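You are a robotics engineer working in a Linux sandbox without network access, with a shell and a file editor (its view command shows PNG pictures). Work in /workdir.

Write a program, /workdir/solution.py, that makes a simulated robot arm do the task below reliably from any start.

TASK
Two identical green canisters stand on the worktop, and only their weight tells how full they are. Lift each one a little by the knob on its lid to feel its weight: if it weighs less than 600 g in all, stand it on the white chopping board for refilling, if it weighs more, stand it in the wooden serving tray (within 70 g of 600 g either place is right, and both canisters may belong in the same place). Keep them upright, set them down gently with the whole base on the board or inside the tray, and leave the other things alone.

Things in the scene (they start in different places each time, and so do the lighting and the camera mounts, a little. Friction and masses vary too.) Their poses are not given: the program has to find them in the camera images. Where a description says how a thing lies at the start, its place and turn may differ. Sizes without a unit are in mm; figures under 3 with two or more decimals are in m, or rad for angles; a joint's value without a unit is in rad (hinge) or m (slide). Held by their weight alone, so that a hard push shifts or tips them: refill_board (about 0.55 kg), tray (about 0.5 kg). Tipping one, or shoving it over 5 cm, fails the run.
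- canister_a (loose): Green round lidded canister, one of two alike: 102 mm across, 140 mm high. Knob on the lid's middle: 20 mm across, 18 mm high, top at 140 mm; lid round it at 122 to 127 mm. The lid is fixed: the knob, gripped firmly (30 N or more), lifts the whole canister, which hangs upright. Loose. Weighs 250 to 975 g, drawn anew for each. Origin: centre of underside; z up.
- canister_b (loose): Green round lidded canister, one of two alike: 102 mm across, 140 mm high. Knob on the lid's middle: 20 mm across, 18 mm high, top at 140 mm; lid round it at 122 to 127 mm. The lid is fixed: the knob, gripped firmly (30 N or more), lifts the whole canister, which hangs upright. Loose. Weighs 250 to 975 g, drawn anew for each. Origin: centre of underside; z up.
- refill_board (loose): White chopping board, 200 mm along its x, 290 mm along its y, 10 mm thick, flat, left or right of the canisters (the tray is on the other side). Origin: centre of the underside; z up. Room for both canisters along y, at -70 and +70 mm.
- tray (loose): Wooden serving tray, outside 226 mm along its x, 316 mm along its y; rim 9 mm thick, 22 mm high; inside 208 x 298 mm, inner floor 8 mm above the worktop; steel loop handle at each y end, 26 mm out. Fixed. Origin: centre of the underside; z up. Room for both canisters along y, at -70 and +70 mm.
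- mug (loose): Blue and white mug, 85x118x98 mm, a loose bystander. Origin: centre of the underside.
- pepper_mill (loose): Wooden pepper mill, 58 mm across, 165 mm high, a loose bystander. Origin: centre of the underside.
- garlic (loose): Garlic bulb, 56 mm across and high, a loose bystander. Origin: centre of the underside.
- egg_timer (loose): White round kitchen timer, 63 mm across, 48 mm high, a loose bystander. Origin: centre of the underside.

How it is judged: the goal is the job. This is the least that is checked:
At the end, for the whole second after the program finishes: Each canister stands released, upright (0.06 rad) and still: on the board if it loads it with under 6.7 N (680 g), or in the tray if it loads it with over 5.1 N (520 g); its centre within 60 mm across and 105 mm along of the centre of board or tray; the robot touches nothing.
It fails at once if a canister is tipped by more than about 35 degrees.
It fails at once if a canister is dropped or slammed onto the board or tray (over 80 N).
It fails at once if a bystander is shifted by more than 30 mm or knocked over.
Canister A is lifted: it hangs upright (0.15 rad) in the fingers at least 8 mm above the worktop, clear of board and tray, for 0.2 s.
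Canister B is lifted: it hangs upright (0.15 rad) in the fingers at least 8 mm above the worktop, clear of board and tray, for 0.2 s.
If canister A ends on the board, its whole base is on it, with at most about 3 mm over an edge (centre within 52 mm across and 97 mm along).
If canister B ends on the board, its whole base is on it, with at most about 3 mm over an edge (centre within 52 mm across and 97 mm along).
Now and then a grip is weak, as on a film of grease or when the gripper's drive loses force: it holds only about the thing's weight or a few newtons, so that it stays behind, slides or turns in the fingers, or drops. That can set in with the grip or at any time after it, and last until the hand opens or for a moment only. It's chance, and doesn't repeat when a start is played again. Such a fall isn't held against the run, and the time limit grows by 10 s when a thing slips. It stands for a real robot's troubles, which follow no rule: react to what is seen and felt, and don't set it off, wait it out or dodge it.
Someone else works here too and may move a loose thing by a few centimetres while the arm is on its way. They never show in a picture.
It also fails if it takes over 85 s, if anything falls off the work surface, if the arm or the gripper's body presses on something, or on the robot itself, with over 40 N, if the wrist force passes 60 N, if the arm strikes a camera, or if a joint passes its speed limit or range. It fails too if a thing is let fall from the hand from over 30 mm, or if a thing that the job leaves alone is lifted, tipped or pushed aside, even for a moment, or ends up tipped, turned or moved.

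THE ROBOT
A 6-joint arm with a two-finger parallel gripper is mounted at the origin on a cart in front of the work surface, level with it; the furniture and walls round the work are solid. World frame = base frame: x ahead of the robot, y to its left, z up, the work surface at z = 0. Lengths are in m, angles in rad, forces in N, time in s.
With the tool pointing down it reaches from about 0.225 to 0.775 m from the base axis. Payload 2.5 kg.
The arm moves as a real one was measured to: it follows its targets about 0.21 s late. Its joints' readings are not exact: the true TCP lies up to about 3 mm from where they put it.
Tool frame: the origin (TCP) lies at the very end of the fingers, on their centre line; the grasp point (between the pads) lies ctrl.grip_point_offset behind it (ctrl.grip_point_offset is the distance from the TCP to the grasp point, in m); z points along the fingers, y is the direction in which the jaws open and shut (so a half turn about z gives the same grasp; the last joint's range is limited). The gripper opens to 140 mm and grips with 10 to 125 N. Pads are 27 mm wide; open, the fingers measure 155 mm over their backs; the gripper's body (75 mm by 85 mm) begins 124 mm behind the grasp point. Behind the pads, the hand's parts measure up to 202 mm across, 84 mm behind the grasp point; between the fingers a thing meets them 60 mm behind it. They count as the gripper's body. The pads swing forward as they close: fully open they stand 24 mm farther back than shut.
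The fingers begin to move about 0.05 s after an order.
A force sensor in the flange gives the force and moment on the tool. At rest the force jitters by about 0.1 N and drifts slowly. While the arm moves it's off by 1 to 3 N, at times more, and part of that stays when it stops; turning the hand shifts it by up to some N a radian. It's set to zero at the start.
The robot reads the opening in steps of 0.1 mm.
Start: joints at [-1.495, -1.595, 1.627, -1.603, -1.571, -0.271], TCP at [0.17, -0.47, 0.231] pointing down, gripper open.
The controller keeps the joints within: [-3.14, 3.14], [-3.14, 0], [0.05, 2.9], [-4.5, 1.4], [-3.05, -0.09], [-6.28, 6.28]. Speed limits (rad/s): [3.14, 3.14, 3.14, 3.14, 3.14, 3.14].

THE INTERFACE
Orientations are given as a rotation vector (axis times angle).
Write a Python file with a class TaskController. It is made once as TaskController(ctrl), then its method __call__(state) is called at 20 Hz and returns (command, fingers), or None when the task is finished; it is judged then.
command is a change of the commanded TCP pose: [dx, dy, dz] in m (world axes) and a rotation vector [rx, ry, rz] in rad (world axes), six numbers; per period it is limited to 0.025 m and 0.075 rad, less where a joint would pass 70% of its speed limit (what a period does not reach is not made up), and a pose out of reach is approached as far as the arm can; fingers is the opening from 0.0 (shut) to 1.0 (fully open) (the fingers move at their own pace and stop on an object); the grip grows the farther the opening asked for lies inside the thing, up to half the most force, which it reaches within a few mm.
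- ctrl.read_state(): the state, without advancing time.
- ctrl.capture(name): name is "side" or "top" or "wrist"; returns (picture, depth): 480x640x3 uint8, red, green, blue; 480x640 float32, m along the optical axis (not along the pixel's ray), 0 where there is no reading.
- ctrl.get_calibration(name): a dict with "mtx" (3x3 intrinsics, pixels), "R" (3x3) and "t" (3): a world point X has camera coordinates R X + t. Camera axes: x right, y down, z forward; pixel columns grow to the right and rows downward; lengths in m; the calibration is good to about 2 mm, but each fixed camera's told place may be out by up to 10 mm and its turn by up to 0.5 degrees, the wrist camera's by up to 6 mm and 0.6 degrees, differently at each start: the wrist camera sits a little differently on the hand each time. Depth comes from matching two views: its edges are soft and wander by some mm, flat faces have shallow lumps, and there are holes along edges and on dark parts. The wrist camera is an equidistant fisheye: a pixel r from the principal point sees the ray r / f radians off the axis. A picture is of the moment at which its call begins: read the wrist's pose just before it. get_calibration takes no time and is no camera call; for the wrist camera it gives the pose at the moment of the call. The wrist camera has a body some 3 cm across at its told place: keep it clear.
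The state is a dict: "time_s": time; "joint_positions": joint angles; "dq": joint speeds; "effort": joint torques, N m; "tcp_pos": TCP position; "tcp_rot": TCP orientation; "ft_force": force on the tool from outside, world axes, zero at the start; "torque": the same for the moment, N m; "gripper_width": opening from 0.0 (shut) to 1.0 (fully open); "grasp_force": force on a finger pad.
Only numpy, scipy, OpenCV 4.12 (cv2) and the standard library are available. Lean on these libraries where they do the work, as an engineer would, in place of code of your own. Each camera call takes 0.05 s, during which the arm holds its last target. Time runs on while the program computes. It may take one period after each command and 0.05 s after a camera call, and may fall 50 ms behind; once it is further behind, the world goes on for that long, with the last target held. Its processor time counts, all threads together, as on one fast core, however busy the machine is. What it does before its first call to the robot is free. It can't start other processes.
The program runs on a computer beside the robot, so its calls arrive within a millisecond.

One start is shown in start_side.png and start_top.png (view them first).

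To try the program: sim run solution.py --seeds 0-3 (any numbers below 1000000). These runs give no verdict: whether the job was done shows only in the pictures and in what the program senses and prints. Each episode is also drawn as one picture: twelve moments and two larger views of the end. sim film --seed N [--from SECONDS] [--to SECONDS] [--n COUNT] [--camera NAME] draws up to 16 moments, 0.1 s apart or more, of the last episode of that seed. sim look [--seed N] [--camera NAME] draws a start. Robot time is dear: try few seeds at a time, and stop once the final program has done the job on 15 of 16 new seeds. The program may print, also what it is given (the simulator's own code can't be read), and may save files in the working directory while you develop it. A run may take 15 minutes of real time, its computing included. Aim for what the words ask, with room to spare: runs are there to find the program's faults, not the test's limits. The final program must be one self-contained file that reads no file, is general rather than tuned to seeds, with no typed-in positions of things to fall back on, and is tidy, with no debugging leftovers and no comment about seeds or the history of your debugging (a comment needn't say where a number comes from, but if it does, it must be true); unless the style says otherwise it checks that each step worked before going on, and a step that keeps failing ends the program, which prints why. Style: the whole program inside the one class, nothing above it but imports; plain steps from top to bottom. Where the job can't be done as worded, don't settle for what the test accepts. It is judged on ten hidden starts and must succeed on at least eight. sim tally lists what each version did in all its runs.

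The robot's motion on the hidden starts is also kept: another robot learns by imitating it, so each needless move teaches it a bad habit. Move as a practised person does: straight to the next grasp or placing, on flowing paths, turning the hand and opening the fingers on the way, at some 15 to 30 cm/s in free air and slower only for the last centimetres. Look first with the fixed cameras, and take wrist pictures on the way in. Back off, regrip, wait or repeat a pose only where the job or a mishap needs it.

View /workdir/start_side.png

View /workdir/start_top.png

```bash
cd /workdir; ls -la; sim --help; sim run --help; sim look --help; sim film --help; nproc; python3 -V
```

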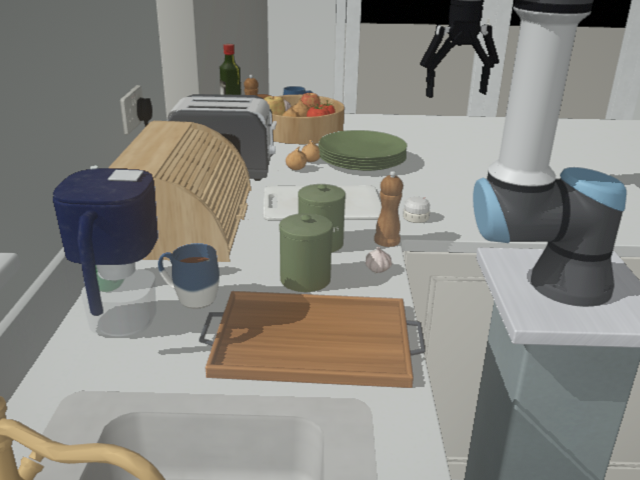

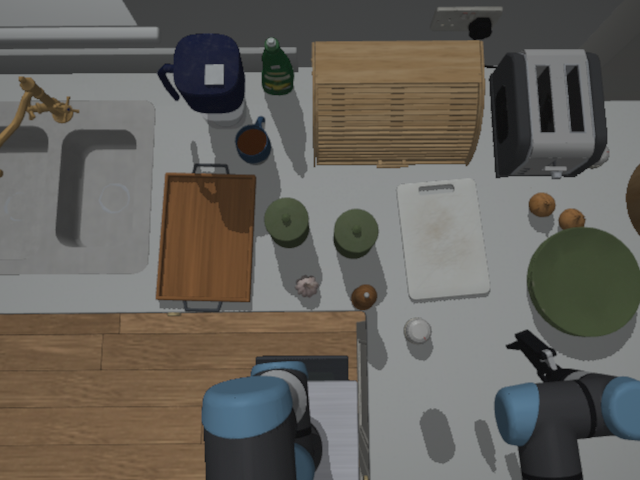

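```text
total 592
drwxr-xr-x  3 agent agent   4096 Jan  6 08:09 .
drwxr-xr-x 23 root  root    4096 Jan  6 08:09 ..
drwxr-xr-x  2 agent agent   4096 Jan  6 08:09 pics
-rw-r--r--  1 agent agent 305700 Jan  1  1970 start_side.png
-rw-r--r--  1 agent agent 286551 Jan  1  1970 start_top.png
usage: sim [-h] {run,look,film,tally} ...

positional arguments:
  {run,look,film,tally}

options:
  -h, --help            show this help message and exit
usage: sim run [-h] [--seeds SEEDS] [--film] program

positional arguments:
  program

options:
  -h, --help     show this help message and exit
  --seeds SEEDS
  --film
usage: sim look [-h] [--seed SEED] [--camera CAMERA]

options:
  -h, --help       show this help message and exit
  --seed SEED
  --camera CAMERA
usage: sim film [-h] [--seed SEED] [--from START] [--to STOP] [--n N]
                [--camera CAMERA]

options:
  -h, --help       show this help message and exit
  --seed SEED
  --from START
  --to STOP
  --n N
  --camera CAMERA
4
Python 3.13.15
```

```bash
cd /workdir; for s in 1 2 3 4 5 6; do sim look --seed $s --camera top; done; sim look --seed 1 --camera wrist; sim look --seed 2 --camera side; ls pics; sim tally; python3 -c "import cv2,scipy,numpy;print(cv2.__version__,scipy.__version__,numpy.__version__)"; python3 -c "import matplotlib"
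```

```text
picture: /workdir/pics/look_1.png
picture: /workdir/pics/look_2.png
picture: /workdir/pics/look_3.png
picture: /workdir/pics/look_4.png
picture: /workdir/pics/look_5.png
picture: /workdir/pics/look_6.png
picture: /workdir/pics/look_7.png
picture: /workdir/pics/look_8.png
look_1.png
look_2.png
look_3.png
look_4.png
look_5.png
look_6.png
look_7.png
look_8.png
no runs yet
4.12.0 1.16.1 2.3.5
Traceback (most recent call last):
  File "<string>", line 1, in <module>
    import matplotlib
ModuleNotFoundError: No module named 'matplotlib'
```

```bash
cd /workdir; python3 -c "
import cv2,numpy as np
im=[cv2.imread(f'pics/look_{i}.png') for i in range(1,9)]
print([i.shape for i in im])
cv2.imwrite('m.png',np.vstack([np.hstack(im[i:i+2]) for i in range(0,8,2)]))"
```

View /workdir/m.png

```text
[(480, 640, 3), (480, 640, 3), (480, 640, 3), (480, 640, 3), (480, 640, 3), (480, 640, 3), (480, 640, 3), (480, 640, 3)]
```

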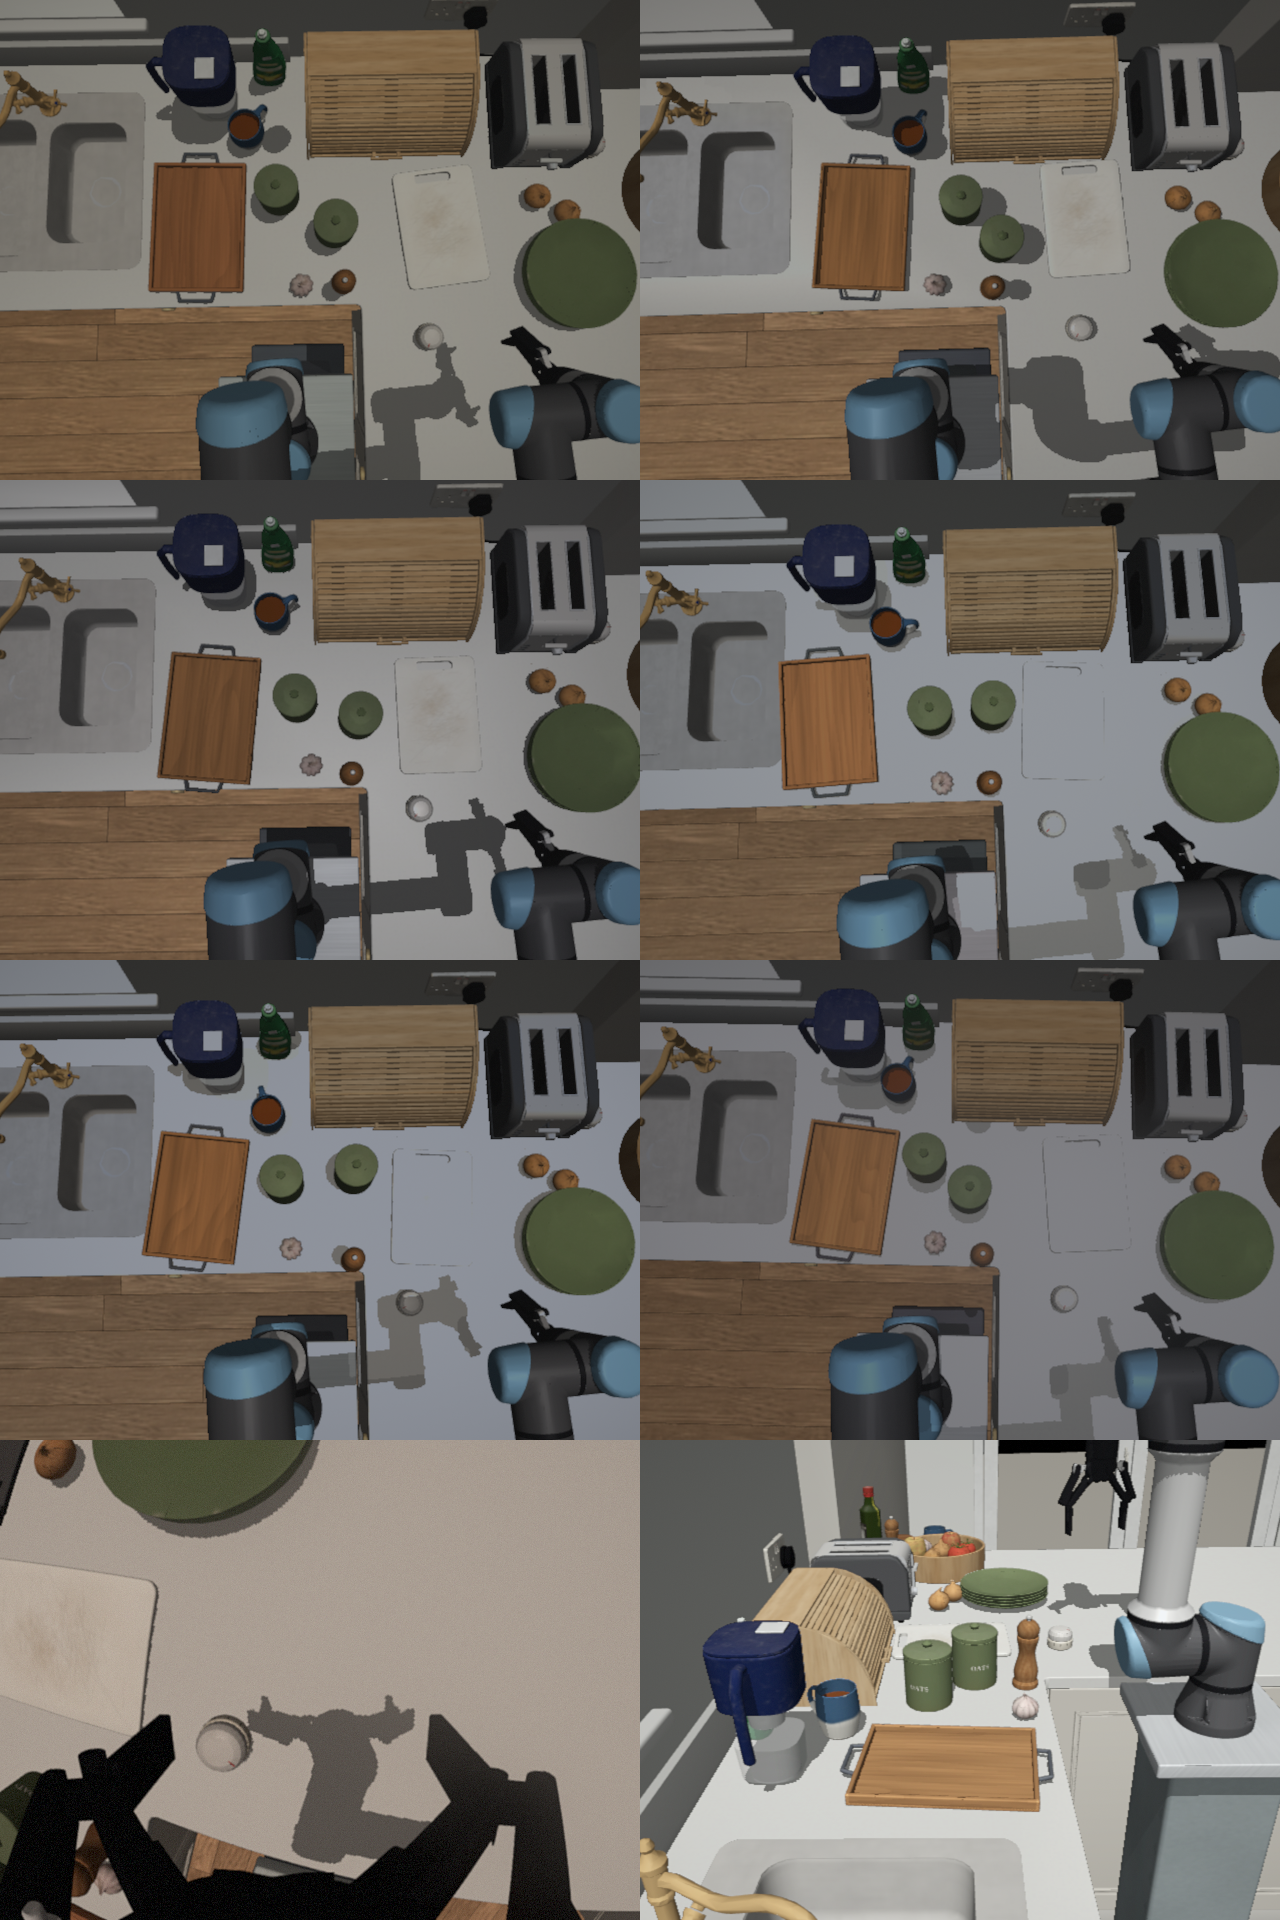

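```bash
cd /workdir; mkdir -p data; cat > probe.py <<'E'
import numpy as np, pickle, glob
class TaskController:
    def __init__(s, ctrl):
        s.c=ctrl
    def __call__(s, st):
        c=s.c; d={'st':st}
        for n in ['top','top','top','side','side','wrist']:
            d.setdefault(n,[]).append((c.capture(n),c.get_calibration(n)))
        print(st, c.grip_point_offset, [a for a in dir(c) if not a.startswith('_')])
        for n in ['top','side','wrist']: print(n,d[n][0][1])
        k=len(glob.glob('/workdir/data/p*.pkl'))
        pickle.dump(d,open(f'/workdir/data/p{k}.pkl','wb'))
        return None
E
sim run probe.py --seeds 0-7 | cut -c1-400 | head -80; ls data
```

```text
seed 0: ran (1.6 s)
  peaks (forces smoothed over 0.04 s; joint_speed as a share of its limit): {'wrist_N': 0.03, 'joint_speed': 0.0}
  printed:
    {'time_s': 0.0, 'joint_positions': array([-1.49532 , -1.594512,  1.627236, -1.603488, -1.5708  , -0.271344]), 'dq': array([ 0.00075682,  0.00023386, -0.00032755, -0.00096516,  0.0006755 ,
           -0.00064353]), 'effort': array([ 6.76422605e-03, -2.25954981e+01, -2.37160581e+01, -2.65116373e+00,
           -1.78900735e-04,  3.84300907e-03]), 'tcp_pos': array([ 0.16993974, -0.47022527,  0.23118574]), 'tcp_rot': array([-2.57139873e+00,  1.80481873e+00,  3.66822061e-05]), 'ft_force': array([0., 0., 0.]), 'torque': array([-3.39194408e-05, -4.77257368e-04,  2.88697945e-04]), 'grasp_force': 0.0, 'gripper_width': 0.9997714285714283} 0.0188 ['Unreachable', 'capture', 'get_calibration', 'grip_poin
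    top {'mtx': array([[546.70470308,   0.        , 321.00740973],
           [  0.        , 546.70470308, 233.89808533],
           [  0.        ,   0.        ,   1.        ]]), 'R': array([[-2.23739677e-04, -9.99998318e-01,  1.82022388e-03],
           [-9.88053109e-01, -5.94549543e-05, -1.54113756e-01],
           [ 1.54113605e-01, -1.83295922e-03, -9.88051434e-01]]), 't': array([-0.06700086,  0.51423823,  1.27263283])}
    side {'mtx': array([[633.94859363,   0.        , 316.12023519],
           [  0.        , 633.94859363, 240.64741743],
           [  0.        ,   0.        ,   1.        ]]), 'R': array([[-0.99972309, -0.02160097, -0.00933484],
           [-0.00137495,  0.44963479, -0.89321143],
           [ 0.0234915 , -0.89295126, -0.44953999]]), 't': array([0.49209114, 0.07219313, 1.24969941])}
    wrist {'mtx': array([[401.3182451 ,   0.        , 321.30577668],
           [  0.        , 401.3182451 , 240.31712345],
           [  0.        ,   0.        ,   1.        ]]), 'R': array([[-9.39882767e-01, -3.41496064e-01, -9.06671142e-04],
           [-3.32815148e-01,  9.15389387e-01,  2.26486969e-01],
           [-7.65144514e-02,  2.13172953e-01, -9.74013773e-01]]), 't': array([-0.01014687,  0.45845173,  0.57303492])}
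seed 1: ran (1.6 s)
  peaks (forces smoothed over 0.04 s; joint_speed as a share of its limit): {'wrist_N': 0.03, 'joint_speed': 0.0}
  printed:
    {'time_s': 0.0, 'joint_positions': array([-1.495296, -1.594488,  1.6272  , -1.603512, -1.570788, -0.271284]), 'dq': array([ 2.44868133e-04,  5.94749377e-04, -2.18363840e-04, -6.87849979e-04,
            2.10009991e-03,  2.44089667e-06]), 'effort': array([ 8.79462977e-03, -2.26077759e+01, -2.37114240e+01, -2.64977325e+00,
            1.01675848e-02,  8.81694289e-03]), 'tcp_pos': array([ 0.16995686, -0.47024355,  0.23119428]), 'tcp_rot': array([-2.57138278e+00,  1.80487662e+00, -1.37700055e-05]), 'ft_force': array([0., 0., 0.]), 'torque': array([0.00553168, 0.00368758, 0.0020844 ]), 'grasp_force': 0.0, 'gripper_width': 0.9997714285714283} 0.0188 ['Unreachable', 'capture', 'get_calibration', 'grip_point_offset', 'rea
    top {'mtx': array([[546.70470308,   0.        , 321.00740973],
           [  0.        , 546.70470308, 233.89808533],
           [  0.        ,   0.        ,   1.        ]]), 'R': array([[-0.01901336, -0.99981808,  0.00151889],
           [-0.99131384,  0.01865386, -0.13018798],
           [ 0.13013596, -0.003981  , -0.99148817]]), 't': array([-0.06999063,  0.47852911,  1.27760986])}
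    side {'mtx': array([[633.94859363,   0.        , 316.12023519],
           [  0.        , 633.94859363, 240.64741743],
           [  0.        ,   0.        ,   1.        ]]), 'R': array([[-0.99997309, -0.0043987 , -0.00587045],
           [ 0.00316207,  0.46362972, -0.88602341],
           [ 0.00661907, -0.88601813, -0.46360334]]), 't': array([0.48905301, 0.06905398, 1.27370964])}
    wrist {'mtx': array([[401.3182451 ,   0.        , 321.30577668],
           [  0.        , 401.3182451 , 240.31712345],
           [  0.        ,   0.        ,   1.        ]]), 'R': array([[-9.39882767e-01, -3.41496064e-01, -9.06671142e-04],
           [-3.32815148e-01,  9.15389387e-01,  2.26486969e-01],
           [-7.65144514e-02,  2.13172953e-01, -9.74013773e-01]]), 't': array([-0.01014217,  0.45845349,  0.57303006])}
seed 2: ran (1.6 s)
  peaks (forces smoothed over 0.04 s; joint_speed as a share of its limit): {'wrist_N': 0.03, 'joint_speed': 0.0}
  printed:
    {'time_s': 0.0, 'joint_positions': array([-1.49526 , -1.594488,  1.627224, -1.6035  , -1.570812, -0.271272]), 'dq': array([ 0.00015255,  0.00013253,  0.00088461, -0.00038993,  0.00174138,
           -0.00118789]), 'effort': array([ 6.79786181e-03, -2.26160292e+01, -2.37164240e+01, -2.65135038e+00,
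            6.70684524e-04, -6.64670103e-03]), 'tcp_pos': array([ 0.1699646 , -0.4702254 ,  0.23118128]), 'tcp_rot': array([-2.57139413e+00,  1.80483853e+00,  5.12518065e-05]), 'ft_force': array([0., 0., 0.]), 'torque': array([-8.49176297e-05,  8.03632871e-04,  6.06014286e-04]), 'grasp_force': 0.0, 'gripper_width': 0.9997714285714283} 0.0188 ['Unreachable', 'capture', 'get_calibration', 'grip_poin
    top {'mtx': array([[546.70470308,   0.        , 321.00740973],
           [  0.        , 546.70470308, 233.89808533],
           [  0.        ,   0.        ,   1.        ]]), 'R': array([[-0.02976831, -0.99952214, -0.00832741],
           [-0.98793495,  0.0306879 , -0.15179853],
           [ 0.15198154,  0.00370816, -0.98837638]]), 't': array([-0.06304192,  0.5023564 ,  1.30187863])}
    side {'mtx': array([[633.94859363,   0.        , 316.12023519],
           [  0.        , 633.94859363, 240.64741743],
           [  0.        ,   0.        ,   1.        ]]), 'R': array([[-0.99955009, -0.01750485, -0.02435558],
           [ 0.01342687,  0.46497329, -0.88522289],
           [ 0.02682038, -0.88515164, -0.46452906]]), 't': array([0.52138367, 0.05952049, 1.25924842])}
    wrist {'mtx': array([[401.3182451 ,   0.        , 321.30577668],
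           [  0.        , 401.3182451 , 240.31712345],
           [  0.        ,   0.        ,   1.        ]]), 'R': array([[-9.39882767e-01, -3.41496064e-01, -9.06671142e-04],
           [-3.32815148e-01,  9.15389387e-01,  2.26486969e-01],
           [-7.65144514e-02,  2.13172953e-01, -9.74013773e-01]]), 't': array([-0.01013151,  0.45845995,  0.5730231 ])}
seed 3: ran (1.6 s)
  peaks (forces smoothed over 0.04 s; joint_speed as a share of its limit): {'wrist_N': 0.03, 'joint_speed': 0.0}
  printed:
    {'time_s': 0.0, 'joint_positions': array([-1.495284, -1.594488,  1.6272  , -1.6035  , -1.570764, -0.271296]), 'dq': array([ 3.06266497e-05,  8.34141529e-04,  4.94845732e-04, -2.42557884e-04,
            1.14654124e-03, -1.01403604e-03]), 'effort': array([-1.03867033e-03, -2.26298956e+01, -2.37185333e+01, -2.64084600e+00,
            5.08899108e-03, -1.24491383e-03]), 'tcp_pos': array([ 0.16997042, -0.47023677,  0.23119308]), 'tcp_rot': array([-2.57138438e+00,  1.80483169e+00, -3.09426367e-05]), 'ft_force': array([0., 0., 0.]), 'torque': array([-0.00435479,  0.00068208,  0.00331976]), 'grasp_force': 0.0, 'gripper_width': 0.9997714285714283} 0.0188 ['Unreachable', 'capture', 'get_calibration', 'grip_point_offset', '
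    top {'mtx': array([[546.70470308,   0.        , 321.00740973],
           [  0.        , 546.70470308, 233.89808533],
           [  0.        ,   0.        ,   1.        ]]), 'R': array([[-1.22447951e-02, -9.99922648e-01, -2.18255957e-03],
           [-9.90457045e-01,  1.24284836e-02, -1.37260245e-01],
           [ 1.37276753e-01,  4.81007929e-04, -9.90532615e-01]]), 't': array([-0.07665321,  0.4956085 ,  1.30100824])}
    side {'mtx': array([[633.94859363,   0.        , 316.12023519],
           [  0.        , 633.94859363, 240.64741743],
           [  0.        ,   0.        ,   1.        ]]), 'R': array([[-0.99855565, -0.04861852,  0.02286591],
           [-0.04282995,  0.46338185, -0.88512307],
           [ 0.03243772, -0.88482399, -0.4647949 ]]), 't': array([0.49999977, 0.08553513, 1.25531478])}
    wrist {'mtx': array([[401.3182451 ,   0.        , 321.30577668],
p0.pkl
p1.pkl
p2.pkl
p3.pkl
p4.pkl
p5.pkl
```

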